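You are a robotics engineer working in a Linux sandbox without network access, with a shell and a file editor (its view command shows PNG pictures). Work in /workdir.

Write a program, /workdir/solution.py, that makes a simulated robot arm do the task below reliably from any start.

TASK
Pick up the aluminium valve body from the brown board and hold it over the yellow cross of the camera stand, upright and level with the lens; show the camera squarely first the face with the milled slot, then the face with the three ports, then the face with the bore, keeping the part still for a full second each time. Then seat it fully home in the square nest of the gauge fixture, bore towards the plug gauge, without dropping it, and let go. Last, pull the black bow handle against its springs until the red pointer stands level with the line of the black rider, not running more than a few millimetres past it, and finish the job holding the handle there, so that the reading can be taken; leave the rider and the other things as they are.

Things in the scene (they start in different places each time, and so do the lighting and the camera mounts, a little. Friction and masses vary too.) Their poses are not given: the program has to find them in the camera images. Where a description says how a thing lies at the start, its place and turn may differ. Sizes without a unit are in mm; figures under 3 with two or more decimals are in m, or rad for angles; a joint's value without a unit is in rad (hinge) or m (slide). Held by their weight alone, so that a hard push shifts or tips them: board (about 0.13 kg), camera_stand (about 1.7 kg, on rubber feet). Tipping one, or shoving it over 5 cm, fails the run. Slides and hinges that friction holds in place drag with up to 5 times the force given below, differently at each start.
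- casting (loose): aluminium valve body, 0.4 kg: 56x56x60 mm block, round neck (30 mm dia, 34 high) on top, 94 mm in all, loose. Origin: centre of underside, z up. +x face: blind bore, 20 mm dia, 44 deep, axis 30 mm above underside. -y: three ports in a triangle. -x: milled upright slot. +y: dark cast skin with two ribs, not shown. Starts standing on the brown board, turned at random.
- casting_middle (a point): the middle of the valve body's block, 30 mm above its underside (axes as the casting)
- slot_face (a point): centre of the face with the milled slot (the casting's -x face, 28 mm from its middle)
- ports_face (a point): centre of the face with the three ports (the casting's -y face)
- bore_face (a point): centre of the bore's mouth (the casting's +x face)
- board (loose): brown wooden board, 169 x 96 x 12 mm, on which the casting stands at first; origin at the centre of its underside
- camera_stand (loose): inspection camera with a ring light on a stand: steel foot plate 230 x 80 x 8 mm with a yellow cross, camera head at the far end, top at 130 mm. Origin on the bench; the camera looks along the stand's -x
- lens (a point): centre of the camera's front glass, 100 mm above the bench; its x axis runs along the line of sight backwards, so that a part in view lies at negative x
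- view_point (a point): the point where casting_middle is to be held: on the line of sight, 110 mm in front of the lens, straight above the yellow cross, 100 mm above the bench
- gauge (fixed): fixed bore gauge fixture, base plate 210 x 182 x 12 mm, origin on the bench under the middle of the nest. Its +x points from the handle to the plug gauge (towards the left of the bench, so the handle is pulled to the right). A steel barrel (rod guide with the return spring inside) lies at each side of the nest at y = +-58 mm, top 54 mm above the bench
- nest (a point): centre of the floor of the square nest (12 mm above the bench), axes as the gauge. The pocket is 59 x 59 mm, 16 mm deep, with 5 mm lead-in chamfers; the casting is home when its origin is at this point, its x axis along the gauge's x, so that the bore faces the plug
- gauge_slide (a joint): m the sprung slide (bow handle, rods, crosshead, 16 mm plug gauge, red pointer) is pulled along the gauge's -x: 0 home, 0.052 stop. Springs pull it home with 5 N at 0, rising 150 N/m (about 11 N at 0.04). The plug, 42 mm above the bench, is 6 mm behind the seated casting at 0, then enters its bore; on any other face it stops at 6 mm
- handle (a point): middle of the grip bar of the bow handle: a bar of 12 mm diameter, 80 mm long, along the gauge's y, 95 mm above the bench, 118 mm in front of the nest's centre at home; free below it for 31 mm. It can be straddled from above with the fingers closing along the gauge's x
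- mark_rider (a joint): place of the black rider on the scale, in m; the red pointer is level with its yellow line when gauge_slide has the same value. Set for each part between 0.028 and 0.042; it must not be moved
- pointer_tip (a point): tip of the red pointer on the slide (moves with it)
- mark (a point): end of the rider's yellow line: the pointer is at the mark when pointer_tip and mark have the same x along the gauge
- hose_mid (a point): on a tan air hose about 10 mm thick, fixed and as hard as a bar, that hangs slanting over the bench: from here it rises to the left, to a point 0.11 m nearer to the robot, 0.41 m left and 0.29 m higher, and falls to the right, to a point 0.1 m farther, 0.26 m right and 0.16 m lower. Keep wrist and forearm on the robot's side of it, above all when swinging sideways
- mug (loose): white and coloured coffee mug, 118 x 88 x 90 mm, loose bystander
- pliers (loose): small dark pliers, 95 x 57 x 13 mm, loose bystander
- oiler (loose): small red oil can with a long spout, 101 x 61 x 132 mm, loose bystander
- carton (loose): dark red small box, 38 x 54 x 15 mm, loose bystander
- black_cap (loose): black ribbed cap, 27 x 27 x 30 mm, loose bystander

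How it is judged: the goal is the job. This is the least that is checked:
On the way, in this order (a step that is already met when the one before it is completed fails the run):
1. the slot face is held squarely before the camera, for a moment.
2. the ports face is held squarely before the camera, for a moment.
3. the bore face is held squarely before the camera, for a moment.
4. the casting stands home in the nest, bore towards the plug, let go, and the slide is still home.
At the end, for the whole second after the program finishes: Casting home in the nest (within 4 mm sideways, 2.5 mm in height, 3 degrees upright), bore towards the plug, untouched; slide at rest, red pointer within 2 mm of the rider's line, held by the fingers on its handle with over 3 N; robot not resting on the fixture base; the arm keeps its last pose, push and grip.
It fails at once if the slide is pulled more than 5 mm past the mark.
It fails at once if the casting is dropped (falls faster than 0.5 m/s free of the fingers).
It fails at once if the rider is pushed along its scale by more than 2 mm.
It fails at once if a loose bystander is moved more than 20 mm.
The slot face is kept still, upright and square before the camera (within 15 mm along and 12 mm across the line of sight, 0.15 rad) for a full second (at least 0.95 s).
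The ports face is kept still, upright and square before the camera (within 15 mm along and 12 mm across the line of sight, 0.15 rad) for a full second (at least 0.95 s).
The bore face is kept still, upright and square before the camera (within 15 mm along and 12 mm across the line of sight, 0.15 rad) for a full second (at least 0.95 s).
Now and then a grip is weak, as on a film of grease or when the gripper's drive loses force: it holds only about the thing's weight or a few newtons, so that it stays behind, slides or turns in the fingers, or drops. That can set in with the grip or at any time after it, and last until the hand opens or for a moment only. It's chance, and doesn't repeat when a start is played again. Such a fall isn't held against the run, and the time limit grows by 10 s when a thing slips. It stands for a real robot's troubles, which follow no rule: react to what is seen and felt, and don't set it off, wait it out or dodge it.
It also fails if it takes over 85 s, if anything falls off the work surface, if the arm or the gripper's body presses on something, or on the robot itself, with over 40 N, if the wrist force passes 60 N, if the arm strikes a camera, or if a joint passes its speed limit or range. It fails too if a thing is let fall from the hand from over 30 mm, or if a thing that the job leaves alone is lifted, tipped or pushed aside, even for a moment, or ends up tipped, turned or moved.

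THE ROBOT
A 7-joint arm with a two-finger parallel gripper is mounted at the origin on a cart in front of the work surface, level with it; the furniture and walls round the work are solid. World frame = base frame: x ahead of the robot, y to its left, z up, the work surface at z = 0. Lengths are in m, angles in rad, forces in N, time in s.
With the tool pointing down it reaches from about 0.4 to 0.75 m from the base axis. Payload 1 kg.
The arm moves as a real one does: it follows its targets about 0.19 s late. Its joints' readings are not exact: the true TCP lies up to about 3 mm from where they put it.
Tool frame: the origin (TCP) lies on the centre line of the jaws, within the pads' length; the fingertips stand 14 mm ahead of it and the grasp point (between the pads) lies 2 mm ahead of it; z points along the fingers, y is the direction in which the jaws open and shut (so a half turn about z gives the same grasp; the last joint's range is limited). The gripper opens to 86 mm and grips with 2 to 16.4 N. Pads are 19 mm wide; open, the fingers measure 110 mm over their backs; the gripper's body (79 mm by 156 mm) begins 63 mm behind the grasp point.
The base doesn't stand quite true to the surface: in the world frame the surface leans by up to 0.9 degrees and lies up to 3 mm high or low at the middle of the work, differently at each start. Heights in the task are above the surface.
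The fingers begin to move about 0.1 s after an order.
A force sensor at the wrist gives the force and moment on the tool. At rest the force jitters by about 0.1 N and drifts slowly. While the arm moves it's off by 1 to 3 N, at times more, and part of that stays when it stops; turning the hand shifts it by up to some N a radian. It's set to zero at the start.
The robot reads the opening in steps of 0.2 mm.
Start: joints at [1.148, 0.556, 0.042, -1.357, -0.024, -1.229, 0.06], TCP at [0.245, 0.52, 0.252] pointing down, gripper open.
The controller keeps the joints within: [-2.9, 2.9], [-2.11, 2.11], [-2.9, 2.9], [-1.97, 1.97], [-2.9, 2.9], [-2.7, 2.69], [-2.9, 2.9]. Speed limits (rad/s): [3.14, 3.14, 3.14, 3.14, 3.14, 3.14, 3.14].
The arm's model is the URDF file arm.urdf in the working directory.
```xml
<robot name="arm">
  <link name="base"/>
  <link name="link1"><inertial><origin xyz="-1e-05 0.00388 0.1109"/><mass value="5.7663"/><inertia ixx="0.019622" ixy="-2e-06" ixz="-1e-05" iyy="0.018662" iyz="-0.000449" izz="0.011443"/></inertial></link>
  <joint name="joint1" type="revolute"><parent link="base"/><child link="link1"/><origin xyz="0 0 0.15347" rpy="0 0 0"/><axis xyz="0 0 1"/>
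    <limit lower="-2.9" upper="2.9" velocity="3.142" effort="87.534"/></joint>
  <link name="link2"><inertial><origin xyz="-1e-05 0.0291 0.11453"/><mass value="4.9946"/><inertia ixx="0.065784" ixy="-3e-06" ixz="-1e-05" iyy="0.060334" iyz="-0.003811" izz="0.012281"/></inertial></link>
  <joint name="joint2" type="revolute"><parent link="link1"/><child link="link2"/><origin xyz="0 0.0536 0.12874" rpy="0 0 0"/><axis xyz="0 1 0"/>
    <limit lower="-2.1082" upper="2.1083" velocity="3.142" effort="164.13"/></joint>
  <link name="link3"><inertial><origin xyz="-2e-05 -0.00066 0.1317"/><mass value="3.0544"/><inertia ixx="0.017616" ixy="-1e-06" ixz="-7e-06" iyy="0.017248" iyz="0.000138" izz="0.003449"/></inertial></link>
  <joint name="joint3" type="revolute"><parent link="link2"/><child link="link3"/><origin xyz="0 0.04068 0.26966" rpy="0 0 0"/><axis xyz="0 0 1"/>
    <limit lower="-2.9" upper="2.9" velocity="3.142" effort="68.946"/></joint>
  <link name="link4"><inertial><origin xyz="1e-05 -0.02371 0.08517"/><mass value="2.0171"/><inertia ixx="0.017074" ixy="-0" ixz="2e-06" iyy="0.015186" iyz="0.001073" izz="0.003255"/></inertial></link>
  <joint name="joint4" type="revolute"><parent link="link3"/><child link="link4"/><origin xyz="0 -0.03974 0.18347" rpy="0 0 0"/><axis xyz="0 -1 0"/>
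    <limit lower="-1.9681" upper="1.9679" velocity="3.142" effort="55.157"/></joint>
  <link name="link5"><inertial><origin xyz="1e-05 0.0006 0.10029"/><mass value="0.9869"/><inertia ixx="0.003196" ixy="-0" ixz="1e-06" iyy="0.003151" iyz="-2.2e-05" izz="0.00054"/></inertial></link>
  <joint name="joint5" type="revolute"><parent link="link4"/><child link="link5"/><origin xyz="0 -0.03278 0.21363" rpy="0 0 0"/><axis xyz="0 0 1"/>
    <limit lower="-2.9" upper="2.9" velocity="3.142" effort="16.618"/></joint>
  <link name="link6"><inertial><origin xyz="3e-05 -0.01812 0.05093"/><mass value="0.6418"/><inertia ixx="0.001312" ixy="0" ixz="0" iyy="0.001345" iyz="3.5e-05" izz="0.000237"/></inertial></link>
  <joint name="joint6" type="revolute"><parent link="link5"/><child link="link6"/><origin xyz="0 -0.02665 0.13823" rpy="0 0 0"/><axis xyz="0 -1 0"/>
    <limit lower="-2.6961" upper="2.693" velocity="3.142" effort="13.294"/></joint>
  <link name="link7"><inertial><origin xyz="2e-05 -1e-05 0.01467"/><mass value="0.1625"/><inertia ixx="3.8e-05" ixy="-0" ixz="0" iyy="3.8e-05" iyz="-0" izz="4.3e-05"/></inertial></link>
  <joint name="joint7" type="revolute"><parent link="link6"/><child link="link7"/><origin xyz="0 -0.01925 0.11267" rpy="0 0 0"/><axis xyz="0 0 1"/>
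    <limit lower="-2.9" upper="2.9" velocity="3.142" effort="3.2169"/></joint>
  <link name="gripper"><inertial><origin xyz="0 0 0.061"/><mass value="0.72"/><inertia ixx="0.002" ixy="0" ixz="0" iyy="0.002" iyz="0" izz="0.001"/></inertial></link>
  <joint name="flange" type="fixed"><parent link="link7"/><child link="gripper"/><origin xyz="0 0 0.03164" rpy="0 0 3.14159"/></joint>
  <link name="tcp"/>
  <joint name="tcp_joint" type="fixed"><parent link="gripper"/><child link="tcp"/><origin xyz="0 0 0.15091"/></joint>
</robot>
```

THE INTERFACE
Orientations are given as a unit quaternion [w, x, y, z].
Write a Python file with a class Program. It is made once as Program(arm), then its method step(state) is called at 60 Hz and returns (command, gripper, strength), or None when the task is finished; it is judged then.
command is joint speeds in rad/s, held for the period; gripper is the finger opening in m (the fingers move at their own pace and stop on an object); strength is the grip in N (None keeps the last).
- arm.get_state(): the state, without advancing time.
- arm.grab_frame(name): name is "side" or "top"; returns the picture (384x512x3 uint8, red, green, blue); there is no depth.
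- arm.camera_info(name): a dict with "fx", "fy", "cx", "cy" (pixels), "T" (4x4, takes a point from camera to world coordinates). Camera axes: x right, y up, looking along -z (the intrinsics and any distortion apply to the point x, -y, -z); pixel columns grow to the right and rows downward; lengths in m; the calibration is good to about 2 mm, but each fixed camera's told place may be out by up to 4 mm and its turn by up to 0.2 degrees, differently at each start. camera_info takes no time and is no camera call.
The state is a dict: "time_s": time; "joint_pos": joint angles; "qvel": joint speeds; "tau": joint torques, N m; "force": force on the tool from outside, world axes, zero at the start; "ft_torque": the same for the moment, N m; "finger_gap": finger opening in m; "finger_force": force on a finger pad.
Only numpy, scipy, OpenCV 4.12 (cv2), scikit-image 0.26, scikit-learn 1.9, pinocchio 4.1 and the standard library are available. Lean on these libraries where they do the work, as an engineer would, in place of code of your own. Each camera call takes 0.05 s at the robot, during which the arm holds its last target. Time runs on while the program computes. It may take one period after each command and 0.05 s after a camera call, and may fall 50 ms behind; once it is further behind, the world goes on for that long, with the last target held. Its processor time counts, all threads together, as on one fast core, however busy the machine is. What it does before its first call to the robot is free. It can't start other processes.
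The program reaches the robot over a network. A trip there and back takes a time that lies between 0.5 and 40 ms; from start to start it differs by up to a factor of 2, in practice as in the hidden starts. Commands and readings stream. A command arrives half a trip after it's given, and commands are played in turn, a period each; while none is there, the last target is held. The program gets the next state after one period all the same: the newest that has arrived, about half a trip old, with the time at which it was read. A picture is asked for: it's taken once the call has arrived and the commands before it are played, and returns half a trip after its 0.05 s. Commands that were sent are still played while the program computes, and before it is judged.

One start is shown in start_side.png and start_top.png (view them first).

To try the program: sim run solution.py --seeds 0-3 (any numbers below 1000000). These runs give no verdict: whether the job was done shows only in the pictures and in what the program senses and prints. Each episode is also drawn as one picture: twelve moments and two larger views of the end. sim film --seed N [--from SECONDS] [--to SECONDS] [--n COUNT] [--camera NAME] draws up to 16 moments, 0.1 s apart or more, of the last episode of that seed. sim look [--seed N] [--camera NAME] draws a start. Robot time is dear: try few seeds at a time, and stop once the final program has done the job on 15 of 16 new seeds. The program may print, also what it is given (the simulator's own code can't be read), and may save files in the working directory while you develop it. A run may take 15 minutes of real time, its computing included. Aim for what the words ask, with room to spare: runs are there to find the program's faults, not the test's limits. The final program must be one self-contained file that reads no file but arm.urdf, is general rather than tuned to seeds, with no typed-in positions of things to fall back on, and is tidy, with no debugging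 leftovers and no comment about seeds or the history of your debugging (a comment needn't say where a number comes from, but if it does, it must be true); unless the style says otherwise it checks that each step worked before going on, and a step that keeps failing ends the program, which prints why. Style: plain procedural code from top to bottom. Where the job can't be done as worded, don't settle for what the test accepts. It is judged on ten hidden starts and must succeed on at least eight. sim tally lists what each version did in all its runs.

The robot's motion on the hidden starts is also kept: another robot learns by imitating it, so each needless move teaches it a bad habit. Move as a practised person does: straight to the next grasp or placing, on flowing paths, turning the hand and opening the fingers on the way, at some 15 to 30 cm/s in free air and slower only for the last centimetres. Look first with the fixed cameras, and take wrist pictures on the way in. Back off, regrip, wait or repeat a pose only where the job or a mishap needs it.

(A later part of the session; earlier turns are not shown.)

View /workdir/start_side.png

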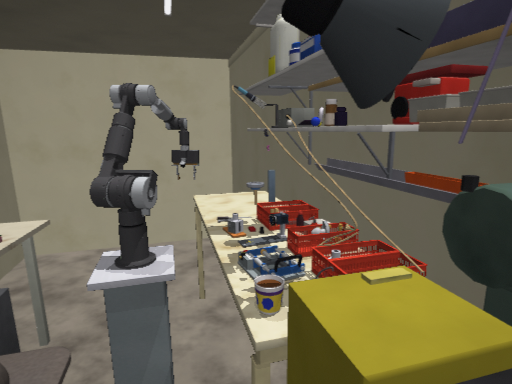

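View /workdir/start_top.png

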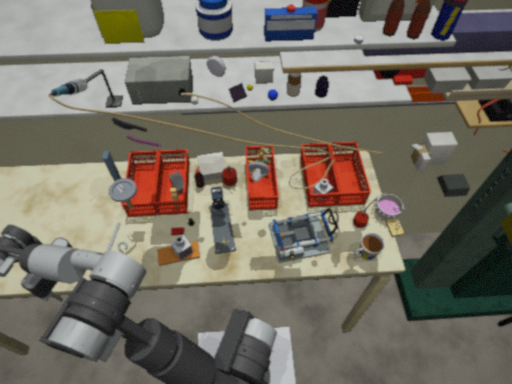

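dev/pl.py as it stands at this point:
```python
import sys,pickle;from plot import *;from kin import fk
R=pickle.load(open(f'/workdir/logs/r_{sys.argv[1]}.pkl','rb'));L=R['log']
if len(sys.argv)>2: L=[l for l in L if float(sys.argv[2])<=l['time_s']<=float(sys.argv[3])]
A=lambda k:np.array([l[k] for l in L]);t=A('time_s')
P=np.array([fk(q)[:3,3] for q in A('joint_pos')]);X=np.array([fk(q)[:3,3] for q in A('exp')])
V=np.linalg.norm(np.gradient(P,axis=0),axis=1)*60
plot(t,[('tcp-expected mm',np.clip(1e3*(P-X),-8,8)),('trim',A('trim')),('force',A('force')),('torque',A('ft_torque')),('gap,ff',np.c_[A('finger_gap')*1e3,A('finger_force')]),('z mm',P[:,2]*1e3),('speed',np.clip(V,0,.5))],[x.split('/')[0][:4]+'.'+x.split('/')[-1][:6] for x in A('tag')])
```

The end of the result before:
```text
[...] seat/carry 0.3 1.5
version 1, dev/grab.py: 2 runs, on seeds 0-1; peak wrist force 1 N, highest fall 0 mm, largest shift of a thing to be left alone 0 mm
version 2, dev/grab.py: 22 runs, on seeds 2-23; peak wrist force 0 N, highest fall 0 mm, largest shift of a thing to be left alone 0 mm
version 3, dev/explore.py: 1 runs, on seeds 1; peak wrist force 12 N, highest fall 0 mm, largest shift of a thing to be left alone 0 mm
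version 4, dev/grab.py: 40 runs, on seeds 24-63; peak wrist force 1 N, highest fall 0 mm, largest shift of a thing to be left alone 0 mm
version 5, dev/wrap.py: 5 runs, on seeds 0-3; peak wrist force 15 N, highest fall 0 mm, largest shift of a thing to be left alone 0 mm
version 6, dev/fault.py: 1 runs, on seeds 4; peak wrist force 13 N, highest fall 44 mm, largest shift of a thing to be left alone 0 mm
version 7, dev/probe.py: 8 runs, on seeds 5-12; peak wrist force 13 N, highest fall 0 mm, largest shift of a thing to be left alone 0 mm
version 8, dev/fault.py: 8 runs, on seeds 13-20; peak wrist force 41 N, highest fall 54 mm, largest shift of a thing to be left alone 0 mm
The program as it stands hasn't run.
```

```bash
cd /workdir && cat -n solution.py | sed -n 994,1200p; cat dev/kin.py; sim --help
```

```text
   994	def inspect_and_seat(casting, sure):
   995	    faces = list(FACES)
   996	    if not sure:
   997	        casting = yield from look_for_casting(casting[:3, 3])
   998	    for _ in range(4):
   999	        try:
  1000	            if casting[2, 2] < 0.75:
  1001	                raise Failure("the casting lies on its side")
  1002	            yield from pick_up(casting)
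  1003	            regripped = not faces
  1004	            while faces:
  1005	                yield from show_face(*faces[0])
  1006	                faces.pop(0)
  1007	            return (yield from seat(regripped))
  1008	        except Mishap as mishap:
  1009	            print(f"At {robot.state['time_s']:.1f} s {mishap}; looking for the casting.")
  1010	        casting = yield from look_for_casting(hand_pose()[:3, 3])
  1011	        if not faces and is_home(casting):
  1012	            return
  1013	    raise Failure("the casting keeps getting away")
  1014	
  1015	
  1016	# ---------------------------------------------------------------- pulling the gauge
  1017	
  1018	def reach_handle():
  1019	    gauge = scene.poses["gauge"]
  1020	    goal = stance_over(gauge, (-118, 0, 96))
  1021	    height = max(gauge[2, 3] + 0.138, robot.stance[2])
  1022	    rise, down = shift((height - robot.stance[2]) * UP), shift((goal[2] - height) * UP)
  1023	    across = goal - robot.stance - rise - down
  1024	    time = travel_time(across) + 0.15
  1025	    robot.trimming = True
  1026	    if (yield from glide((rise, 0, 0.55), (across, 0.35, time), (down, 0.35 + 0.65 * time, 0.7), until=bumping(14))):
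  1027	        raise Failure("the hand bumped into something on the way to the handle")
  1028	    robot.opening = 0.03
  1029	    yield from settle()
  1030	
  1031	
  1032	def draw_slide(home, start, travel):
  1033	    """Draw the gripped handle from its home by the travel, against the springs."""
  1034	    direction = -scene.poses["gauge"][:3, 0]
  1035	    blocked = bumping(22)
  1036	
  1037	    def step(lead):
  1038	        robot.push = direction * (5 * np.clip(lead / 0.003, 0, 1) + 150 * lead)
  1039	        yield from tick(start + shift(lead * direction))
  1040	        if blocked():
  1041	            raise Mishap("the slide is blocked")
  1042	
  1043	    lead = first = (robot.stance - start)[:3] @ direction
  1044	    way = travel - (hand_pose()[:3, 3] - home) @ direction
  1045	    if abs(way) > 0.005:
  1046	        for t in np.arange(PERIOD, 1.1, PERIOD):
  1047	            lead = first + (way - 0.003 * np.sign(way)) * ease(t / 1.1)
  1048	            yield from step(lead)
  1049	        yield from wait(0.2)
  1050	    for _ in range(150):
  1051	        left = travel - (hand_pose()[:3, 3] - home) @ direction
  1052	        if left * np.sign(way) < 0.0003:
  1053	            break
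  1054	        lead += PERIOD * np.clip(2 * left + 0.0015 * np.sign(left), -0.01, 0.01)
  1055	        yield from step(lead)
  1056	    yield from wait(0.25)
  1057	    return (hand_pose()[:3, 3] - home) @ direction
  1058	
  1059	
  1060	def pull_to_mark():
  1061	    start = robot.stance
  1062	    for _ in range(4):
  1063	        try:
  1064	            yield from close_on(0.012)
  1065	            home, travel = hand_pose()[:3, 3], scene.mark + 0.0003
  1066	            for _ in range(3):
  1067	                drawn = yield from draw_slide(home, start, travel)
  1068	                seen = read_gauge(look(["top"], 2)[0], 1e3 * drawn, 1e3 * scene.mark)
  1069	                yield from wait(0.05)
  1070	                print("mark", scene.mark, "drawn", drawn, "seen", seen, force())
  1071	                left = (seen + scene.mark + 0.0003 - drawn) / 2
  1072	                if abs(left) < 0.0007:
  1073	                    return
  1074	                travel = drawn + np.clip(left, -0.002, 0.002)
  1075	            raise Failure("the pointer will not stand at the mark")
  1076	        except Mishap as mishap:
  1077	            print(f"At {robot.state['time_s']:.1f} s {mishap}; taking the handle anew.")
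  1078	        robot.holding, robot.push = None, np.zeros(3)
  1079	        yield from move(start, 0.9)
  1080	        yield from settle()
  1081	        yield from let_go(0.034)
  1082	    raise Failure("the handle keeps getting away")
  1083	
  1084	
  1085	# ---------------------------------------------------------------- the job
  1086	
  1087	def job():
  1088	    wake()
  1089	    try:
  1090	        casting, sure = first_look()
  1091	        yield from inspect_and_seat(casting, sure)
  1092	        yield from reach_handle()
  1093	        yield from pull_to_mark()
  1094	    except Failure as failure:
  1095	        print(f"Stopped: {failure}.")
  1096	
  1097	
  1098	class Program:
  1099	    def __init__(self, arm):
  1100	        robot.arm = arm
  1101	        self.commands = job()
  1102	
  1103	    def step(self, state):
  1104	        robot.state = state
  1105	        return next(self.commands, None)
import pinocchio as pin, numpy as np
m=pin.buildModelFromUrdf('/workdir/arm.urdf');dat=m.createData();F=m.getFrameId('tcp')
def fk(q): pin.framesForwardKinematics(m,dat,q);return dat.oMf[F].homogeneous.copy()
def down(p,yaw):
    T=np.eye(4);c,s=np.cos(yaw),np.sin(yaw);T[:3,:3]=[[c,s,0],[s,-c,0],[0,0,-1]];T[:3,3]=p;return T
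def ik(T,q,q3,n=30):
    q=q.copy();q[2]=q3;ix=[0,1,3,4,5,6]
    for i in range(n):
        A=fk(q);e=np.r_[T[:3,3]-A[:3,3],pin.log3(T[:3,:3]@A[:3,:3].T)]
        J=pin.computeFrameJacobian(m,dat,q,F,pin.LOCAL_WORLD_ALIGNED)[:,ix]
        d=np.linalg.solve(J.T@J+1e-6*np.eye(6),J.T@e);q[ix]+=d*min(1,.4/np.abs(d).max())
    return q
def caps(q):
    fk(q);P=lambda j,p:dat.oMi[j].act(np.array(p,float))
    return [(P(3,(0,0,-.2)),P(3,(0,0,.15)),.055),(P(4,(0,.11,0)),P(4,(0,-.09,0)),.05),(P(5,(0,0,-.2)),P(5,(0,0,.08)),.045),(P(6,(0,.065,0)),P(6,(0,-.05,0)),.04),(P(7,(0,0,-.1)),P(7,(0,0,.03)),.03)]
def segd(a,b,c,d):
    A=np.linspace(a,b,40);u=d-c;t=np.clip((A-c)@u/(u@u),0,1);return np.linalg.norm(A-c-t[:,None]*u,axis=1).min()
def clear(q,c,d): return min(segd(a,b,np.array(c),np.array(d))-r for a,b,r in caps(q))
HOSE=np.array([[.47,.39,.76],[.514,.382,.717],[.581,-.021,.499],[.654,-.346,.32]])
def hose(q): return min(clear(q,a,b) for a,b in zip(HOSE,HOSE[1:]))
q0=np.array([1.148,0.556,0.042,-1.357,-0.024,-1.229,0.06])
if __name__=='__main__':
    print(fk(q0).round(3))
    cam=[-.216,0,1.355]
    for name,p,look in [('view',(.40,.08,.147),(.4,.08,.1)),('view',(.415,.05,.147),(.42,.05,.1)),('view',(.46,.08,.147),(.46,.08,.1)),('view',(.5,.03,.147),(.5,.03,.1)),('pick',(.40,.3,.09),(.4,.3,.05)),('pick',(.6,.17,.09),(.6,.17,.05)),('pick',(.6,.17,.15),(.6,.17,.05)),('nest',(.53,-.12,.09),(.53,-.12,.05)),('nest',(.53,-.12,.14),(.53,-.12,.05)),('nest',(.47,-.26,.09),(.47,-.26,.05)),
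         ('pull',(.53,-.28,.095),(.44,-.06,.06)),('pull',(.5,-.42,.095),(.38,-.21,.06)),('pull',(.56,-.33,.095),(.42,-.13,.06))]:
        print(name,p)
        for q3 in(-1.2,-.9,-.6,-.3,0,.3,.6,.9,1.2):
            q=ik(down(p,0),ik(down(p,0),q0,0),q3);print('  ',q.round(2),'sight %.3f hose %.3f'%(clear(q,cam,look),hose(q)))
usage: sim [-h] {run,look,film,tally} ...

positional arguments:
  {run,look,film,tally}

options:
  -h, --help            show this help message and exit
```

```bash
cd /workdir && export OMP_NUM_THREADS=1 OPENBLAS_NUM_THREADS=1 && sim run dev/wrap.py --seeds 21-23
```

```text
seed 21: ran (24.07 s, 1.09 s of it while the program computed)
  peaks (forces smoothed over 0.04 s; joint_speed as a share of its limit): {'wrist_N': 10.3, 'joint_speed': 0.75}
  printed:
    log 2423444329
      grasp [-0.2969  0.      0.2591] [ 0.     -0.0001  0.023 ] [5.61 5.77 5.99 6.14]
    slot [ 0.002  -0.0007 -0.0004] [-0.0003 -0.0002 -0.0071]
      grasp [-0.2222  0.      0.1854] [-0.      0.     -0.0029] [5.56 5.76 5.93 6.11]
      grasp [-1.4341  0.     -1.1736] [-0.0004 -0.0177 -0.0034] [6.07 6.4  6.38 6.42]
    ports [-0.0026  0.0001  0.001 ] [ 0.0007 -0.0002  0.0011]
      grasp [-0.6567  0.     -0.8909] [-0.0005 -0.01    0.0002] [6.02 6.3  6.34 6.42]
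      grasp [ 0.0005  0.     -0.068 ] [-0.     -0.      0.0031] [5.73 6.27 6.22 5.95]
    bore [-0.0004  0.0005 -0.0001] [ 0.0016  0.0006 -0.0011]
      grasp [-0.017   0.     -0.3192] [ 0.     -0.      0.0114] [5.6  6.21 6.11 5.87]
    seat True [ 0.0009 -0.0003  0.0001] [ 1.6723 -0.8113 -0.436 ] -4.543151862689225
    mark 0.031238071434360443 drawn 0.03193467639842315 seen -0.0006911533005959996 [0.2958 9.8371 2.1178]
    END t=21.4 drift [ 0.0466 -0.0259  0.0731] left -0.68 gap 0.011596 16.400526612997055
seed 22: ran (23.52 s, 1.23 s of it while the program computed)
  peaks (forces smoothed over 0.04 s; joint_speed as a share of its limit): {'wrist_N': 10.91, 'joint_speed': 0.79}
  printed:
    log 2423351448
      grasp [0.0061 0.     0.1671] [ 0.     -0.0001  0.0969] [5.05 5.27 5.46 5.67]
    slot [-0.0019 -0.0033  0.0008] [-0.0004 -0.0006 -0.0967]
      grasp [0.3316 0.     0.1431] [-0.0001 -0.0001 -0.0611] [5.03 5.36 5.44 5.67]
    slot [ 0.0005 -0.0002  0.    ] [0.0002 0.0011 0.0144]
      grasp [0.3485 0.     0.1002] [ 0.     -0.0001 -0.0543] [5.06 5.41 5.53 5.69]
      grasp [5.006  0.     1.1163] [ 0.0006  0.037  -0.0366] [5.26 5.88 5.64 5.72]
    ports [ 0.0035  0.0001 -0.0005] [ 0.001  -0.0011  0.0081]
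      grasp [1.1734 0.     0.7737] [ 0.0001  0.0016 -0.0122] [5.11 5.69 5.47 5.59]
      grasp [0.0018 0.     1.3491] [-0.     -0.     -0.0307] [4.92 5.53 5.78 5.26]
    bore [ 0.0013  0.0017 -0.0001] [ 0.0015 -0.0016  0.0105]
      grasp [-0.0702  0.      0.4514] [-0.     -0.     -0.0557] [4.95 5.52 5.8  5.27]
    seat True [ 0.001  -0.0011  0.0014] [ 0.7899 -2.1935 -0.4896] -4.5365850810263675
    mark 0.033996814237985416 drawn 0.034631055205361194 seen -0.0004392580553259862 [-0.8737 10.7152  2.9848]
    END t=20.8 drift [-0.0057  0.0147 -0.0223] left -0.77 gap 0.011596 16.402346938848495
seed 23: ran (23.02 s, 1.07 s of it while the program computed)
  peaks (forces smoothed over 0.04 s; joint_speed as a share of its limit): {'wrist_N': 11.21, 'joint_speed': 0.81}
  printed:
    log 2423359102
      grasp [-0.3237  0.      2.8674] [-0.     -0.      0.0212] [5.3  5.62 5.81 5.9 ]
    slot [-0.0017 -0.0036 -0.0019] [-0.0011  0.0021 -0.0061]
      grasp [-0.2589  0.      0.4283] [-0.     -0.      0.0165] [5.37 5.7  5.91 5.95]
      grasp [-1.7267  0.      0.746 ] [0.0003 0.0085 0.0155] [5.42 6.15 5.93 6.  ]
    ports [-0.0003  0.002  -0.0022] [-0.0012  0.001  -0.0018]
      grasp [-0.7288  0.      0.1877] [0.0001 0.0055 0.0151] [5.44 6.16 5.94 5.96]
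      grasp [ 0.105   0.     -0.6152] [-0.      0.      0.0327] [5.31 5.83 6.06 5.58]
    bore [ 0.0001 -0.0008  0.0005] [-0.0007 -0.0014 -0.0087]
      grasp [ 0.0827  0.     -0.5499] [-0.      0.     -0.0052] [5.28 5.87 6.08 5.61]
    seat True [ 0.0003 -0.0005  0.0001] [-0.3045 -0.0313  1.3318] -3.5021202814044674
    mark 0.03532485276799467 drawn 0.03588735677032197 seen 8.379176517114929e-05 [0.6082 9.7514 3.1014]
    END t=20.3 drift [-0.0005 -0.0183  0.004 ] left 0.06 gap 0.011596 16.401489078998566
seed 21 drawn, picture: /workdir/pics/film_90_21.png
seed 22 drawn, picture: /workdir/pics/film_90_22.png
seed 23 drawn, picture: /workdir/pics/film_90_23.png
3 run
```

View /workdir/pics/film_90_22.png

```bash
cd /workdir/dev && export OMP_NUM_THREADS=1 OPENBLAS_NUM_THREADS=1 && python pl.py 2423351448 && cat d3.py && cat dbg.py | head -40
```

View /tmp/p.png

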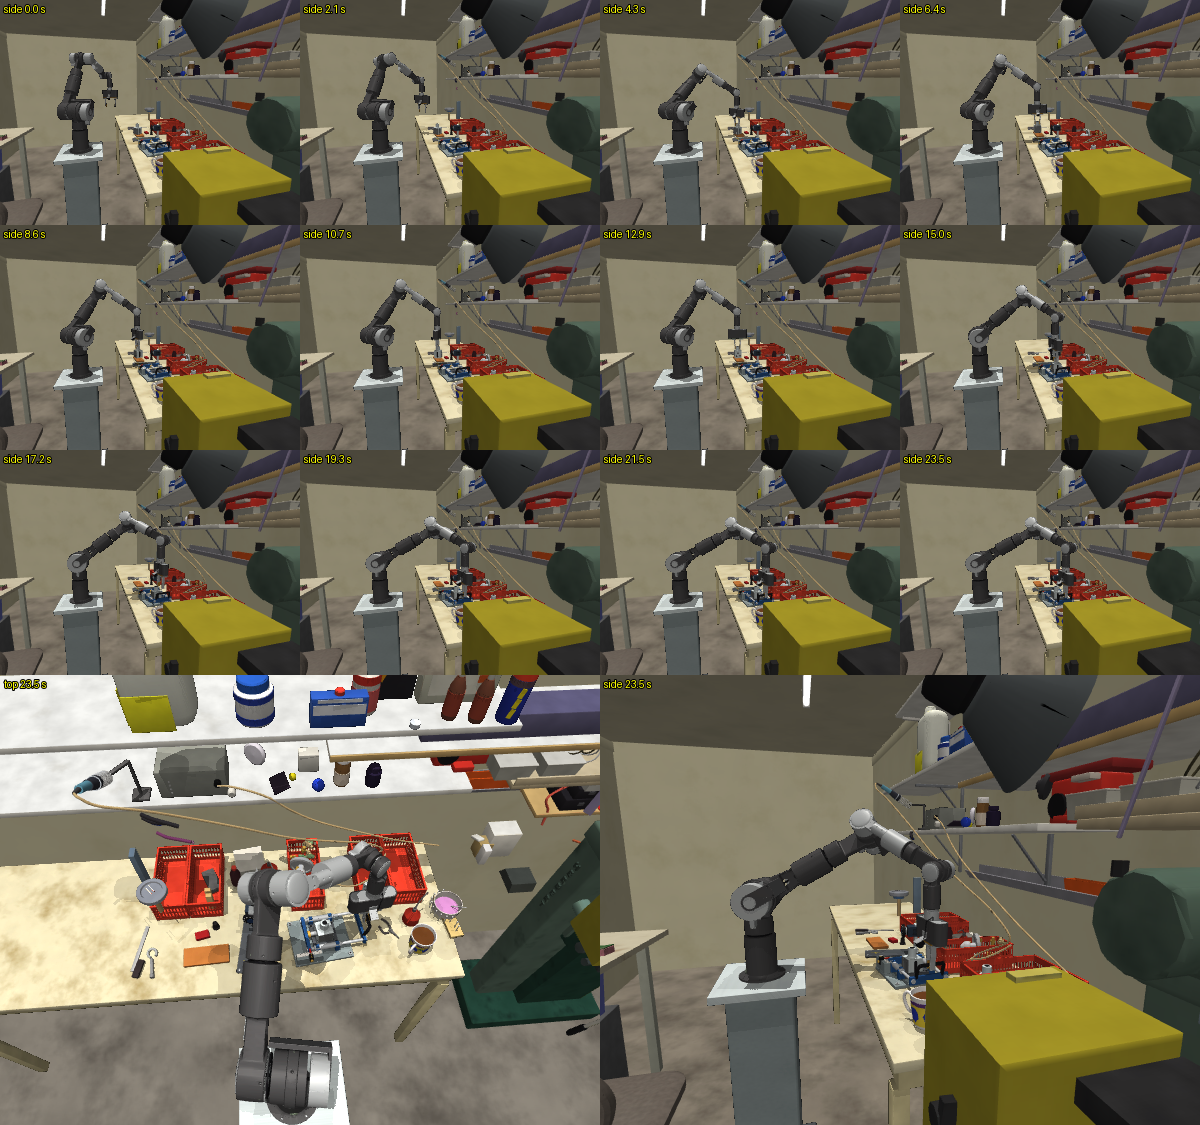

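```text
from dbg import *
import glob
def views_at(R,k):
    n,st,f,tag=R['pics'][k];cam=R['scene']['cameras'][n];arm=S.cover(cam,S.arm_outline(st['joint_pos']))
    return dict(cam,name=n,image=f.astype('f4'),behind_arm=arm,hidden=arm|S.cover(cam,S.hand_outline(st['joint_pos'],st['finger_gap']))),st
if __name__=='__main__':
  o=[]
  for fn in sorted(glob.glob('logs/r_*'))[:4]:
    R=pickle.load(open(fn,'rb'));vars(S.scene).update(R['scene']);print(fn)
    for n,p,px,db in S.scene.hand_sightings: print('  ',n,(px-S.project(S.scene.told[n],p)).round(2),(px-S.project(S.scene.cameras[n],p)).round(2))
    for k in range(4,10):
        v,st=views_at(R,k);S.robot.state=st;T=S.held_pose();f=S.fit([v],S.draw_casting,T,softs=(1.2,.8,.6,.4,.4))
        o.append(overlay(v,S.draw_casting(),f.T,f.shifts[0],40,40,8));print(v['name'],round(S.wrap(S.heading(f.T)-S.heading(T)),3),f.shifts.round(2))
  cv2.imwrite('/tmp/g.png',grid(o,6))
import sys;sys.path.insert(0,'/workdir')
import solution as S
from common import *
def up(a,s): return cv2.resize(np.clip(a[...,::-1],0,255).astype(np.uint8),None,fx=s,fy=s,interpolation=cv2.INTER_NEAREST)
def overlay(v,shapes,T,shift=(0,0),w=40,h=40,s=8,c=None):
    cam=dict(v,cx=v['cx']+shift[0],cy=v['cy']+shift[1]);u=S.project(cam,T[:3,3] if c is None else c).astype(int)-[w//2,h//2];u=np.clip(u,0,(512-w,384-h))
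    im=cv2.resize(np.clip(v['image'][u[1]:u[1]+h,u[0]:u[0]+w,::-1],0,255).astype('u1'),None,fx=s,fy=s,interpolation=cv2.INTER_CUBIC)
    big=dict(cam,fx=cam['fx']*s,fy=cam['fy']*s,cx=(cam['cx']-u[0]+.5)*s-.5,cy=(cam['cy']-u[1]+.5)*s-.5)
    L=S.render(big,shapes,T,np.array([0,0]),np.array([w*s,h*s]),1)
    e=(np.abs(np.diff(L,axis=0,append=L[-1:])).sum(2)+np.abs(np.diff(L,axis=1,append=L[:,-1:])).sum(2))>.35
    im[e]=(im[e]*.4+np.array([0,150,0])).astype('u1');return im
```

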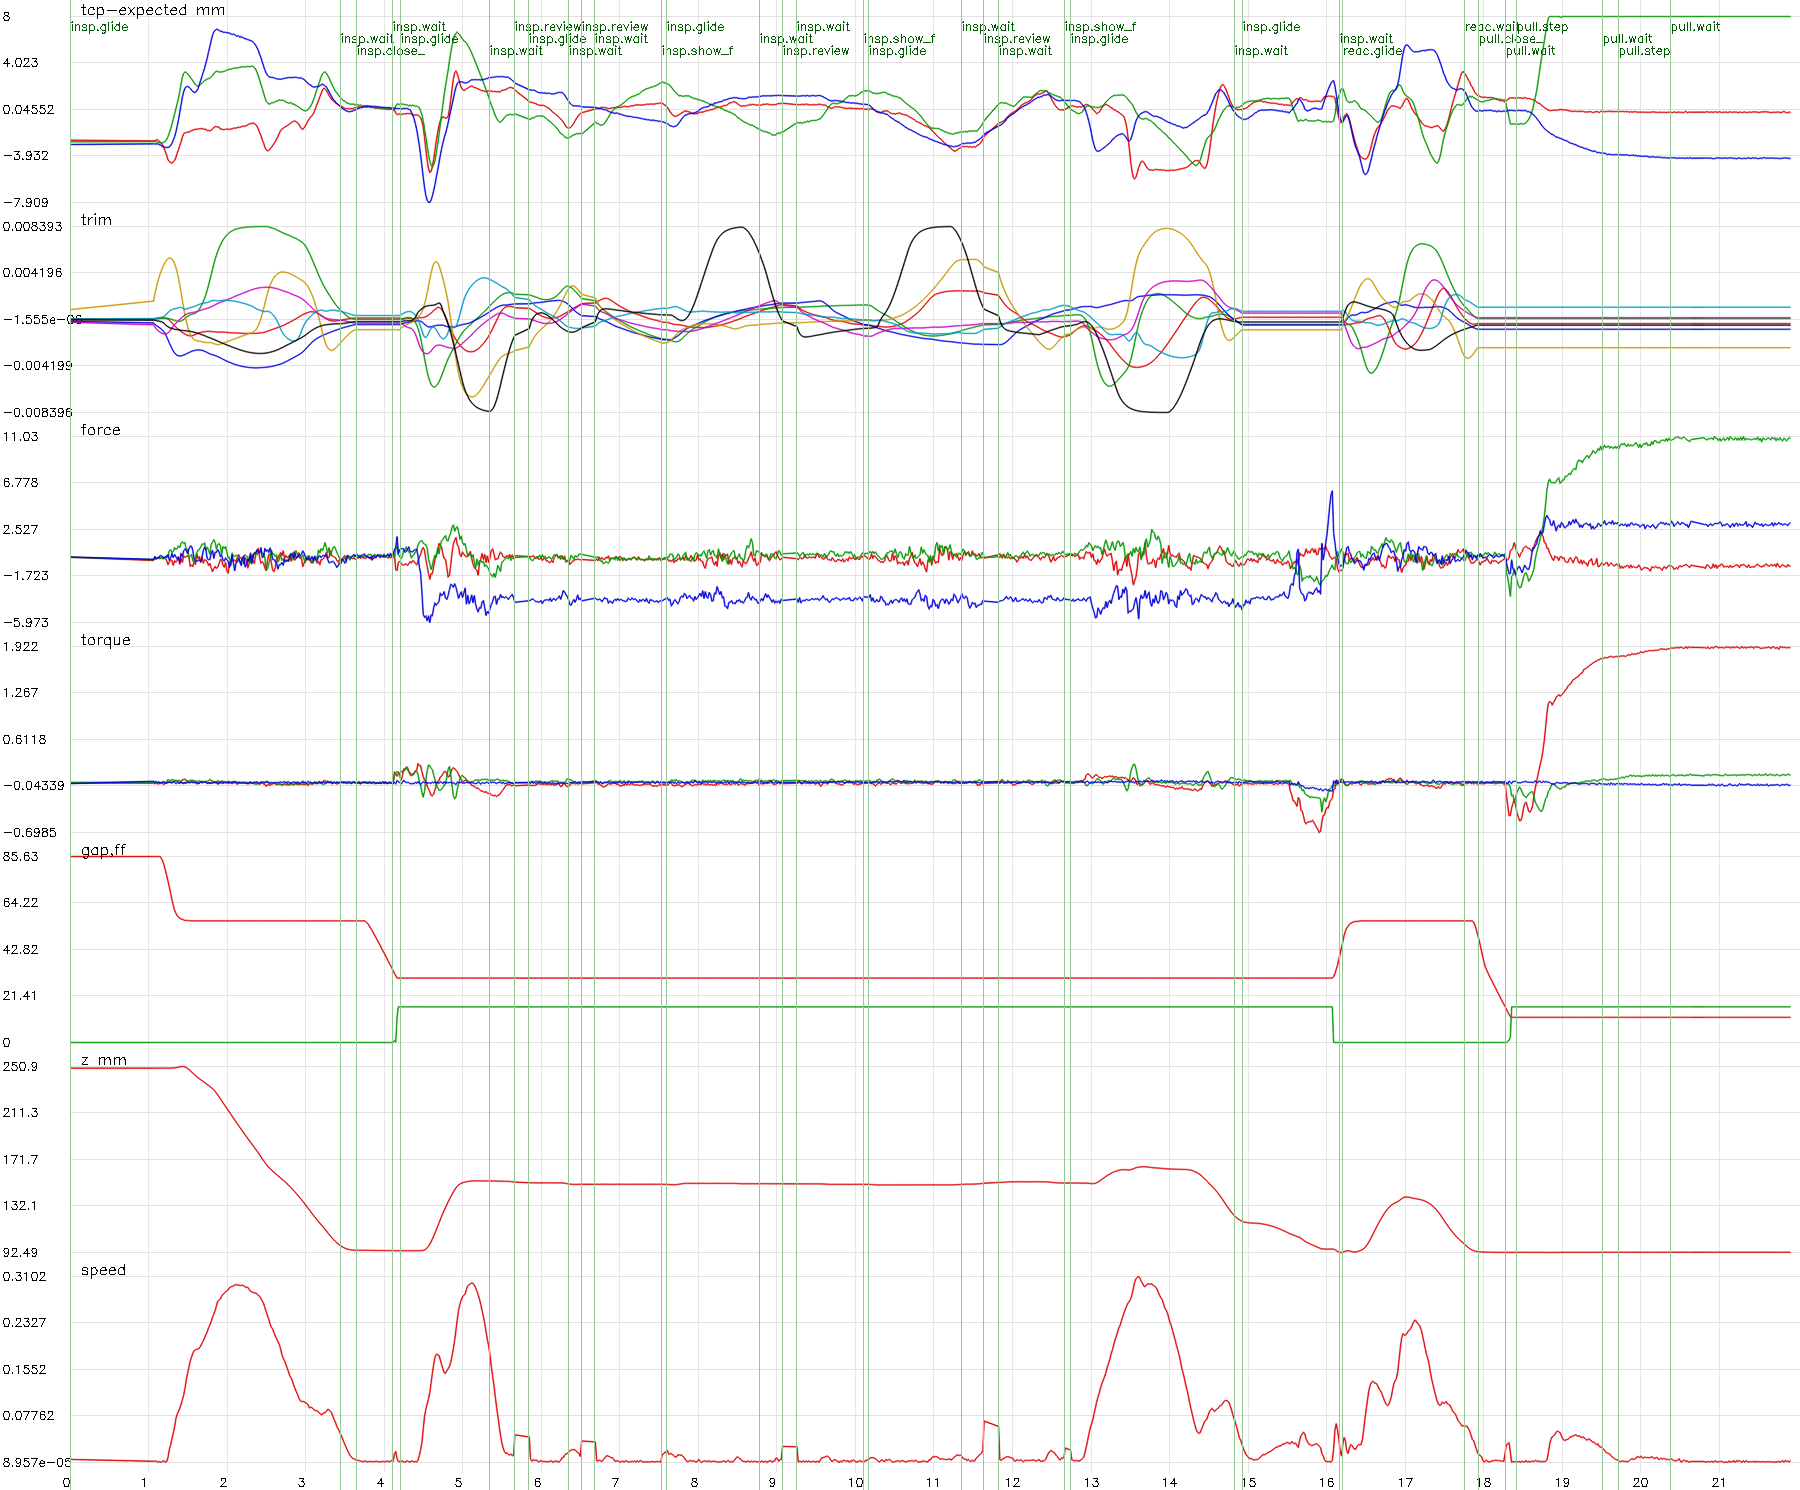

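```bash
cd /workdir && export OMP_NUM_THREADS=1 OPENBLAS_NUM_THREADS=1 && python - <<'E'
import pickle,numpy as np,sys
L=pickle.load(open('data/layouts.pkl','rb'));print(type(L),len(L));print(L[0] if isinstance(L,list) else list(L.items())[0])
sys.path.insert(0,'dev')
from kin import fk
np.set_printoptions(precision=2,suppress=True,linewidth=200)
for id in ('2423351448','2423444329','2423359102'):
    R=pickle.load(open(f'logs/r_{id}.pkl','rb'));l=R['log']
    t=np.array([x['time_s'] for x in l]);P=np.array([fk(x['joint_pos'])[:3,3] for x in l]);tag=[x['tag'] for x in l]
    import pinocchio as pin, kin
    V=np.array([ (pin.computeFrameJacobian(kin.m,kin.dat,x['joint_pos'],kin.F,pin.LOCAL_WORLD_ALIGNED)@x['qvel']) for x in l])
    idx=[i for i,g in enumerate(tag) if g.endswith('show_face/wait')]
    for grp in np.split(idx,np.where(np.diff(idx)>1)[0]+1):
        print(id,t[grp[0]].round(2),t[grp[-1]].round(2),'range mm',1e3*np.ptp(P[grp],axis=0),'vmax mm/s %.1f'%(1e3*np.linalg.norm(V[grp,:3],axis=1).max()),'w %.3f'%np.linalg.norm(V[grp,3:],axis=1).max())
E
```

```text
<class 'list'> 64
(0, 0.899723193, array([[ 5.05175611e-01, -2.20186699e-01, -2.87522451e-03,
         1.56133540e+00],
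       [ 4.17567163e-01,  1.43250168e-01, -1.42013697e-03,
         1.40842463e-02],
       [ 4.49359600e-01,  2.87601732e-01,  4.12775487e-02,
         1.24501144e+00]]), np.float64(0.02925891722834293), array([ 0.71446315, 29.93154397]), [np.float64(5.931309506053151), np.float64(5.345043646283575), np.float64(5.1627273493213615)], array([[0.03316619, 0.03062313],
       [0.05861815, 0.0816163 ]]))
2423351448 6.68 7.52 range mm [0.44 1.49 0.12] vmax mm/s 11.7 w 0.018
2423351448 9.25 10.08 range mm [0.33 1.15 0.49] vmax mm/s 10.3 w 0.020
2423351448 11.82 12.65 range mm [2.24 2.04 1.09] vmax mm/s 20.7 w 0.039
2423444329 6.69 7.52 range mm [1.23 1.02 1.39] vmax mm/s 16.9 w 0.034
2423444329 9.24 10.07 range mm [2.1  1.01 1.39] vmax mm/s 15.0 w 0.025
2423444329 11.78 12.62 range mm [0.64 1.07 0.72] vmax mm/s 11.3 w 0.020
2423359102 6.75 7.58 range mm [0.87 1.12 3.27] vmax mm/s 19.6 w 0.044
2423359102 9.31 10.12 range mm [0.82 1.78 2.6 ] vmax mm/s 20.2 w 0.051
2423359102 11.84 12.68 range mm [0.96 0.72 0.6 ] vmax mm/s 11.5 w 0.031
```

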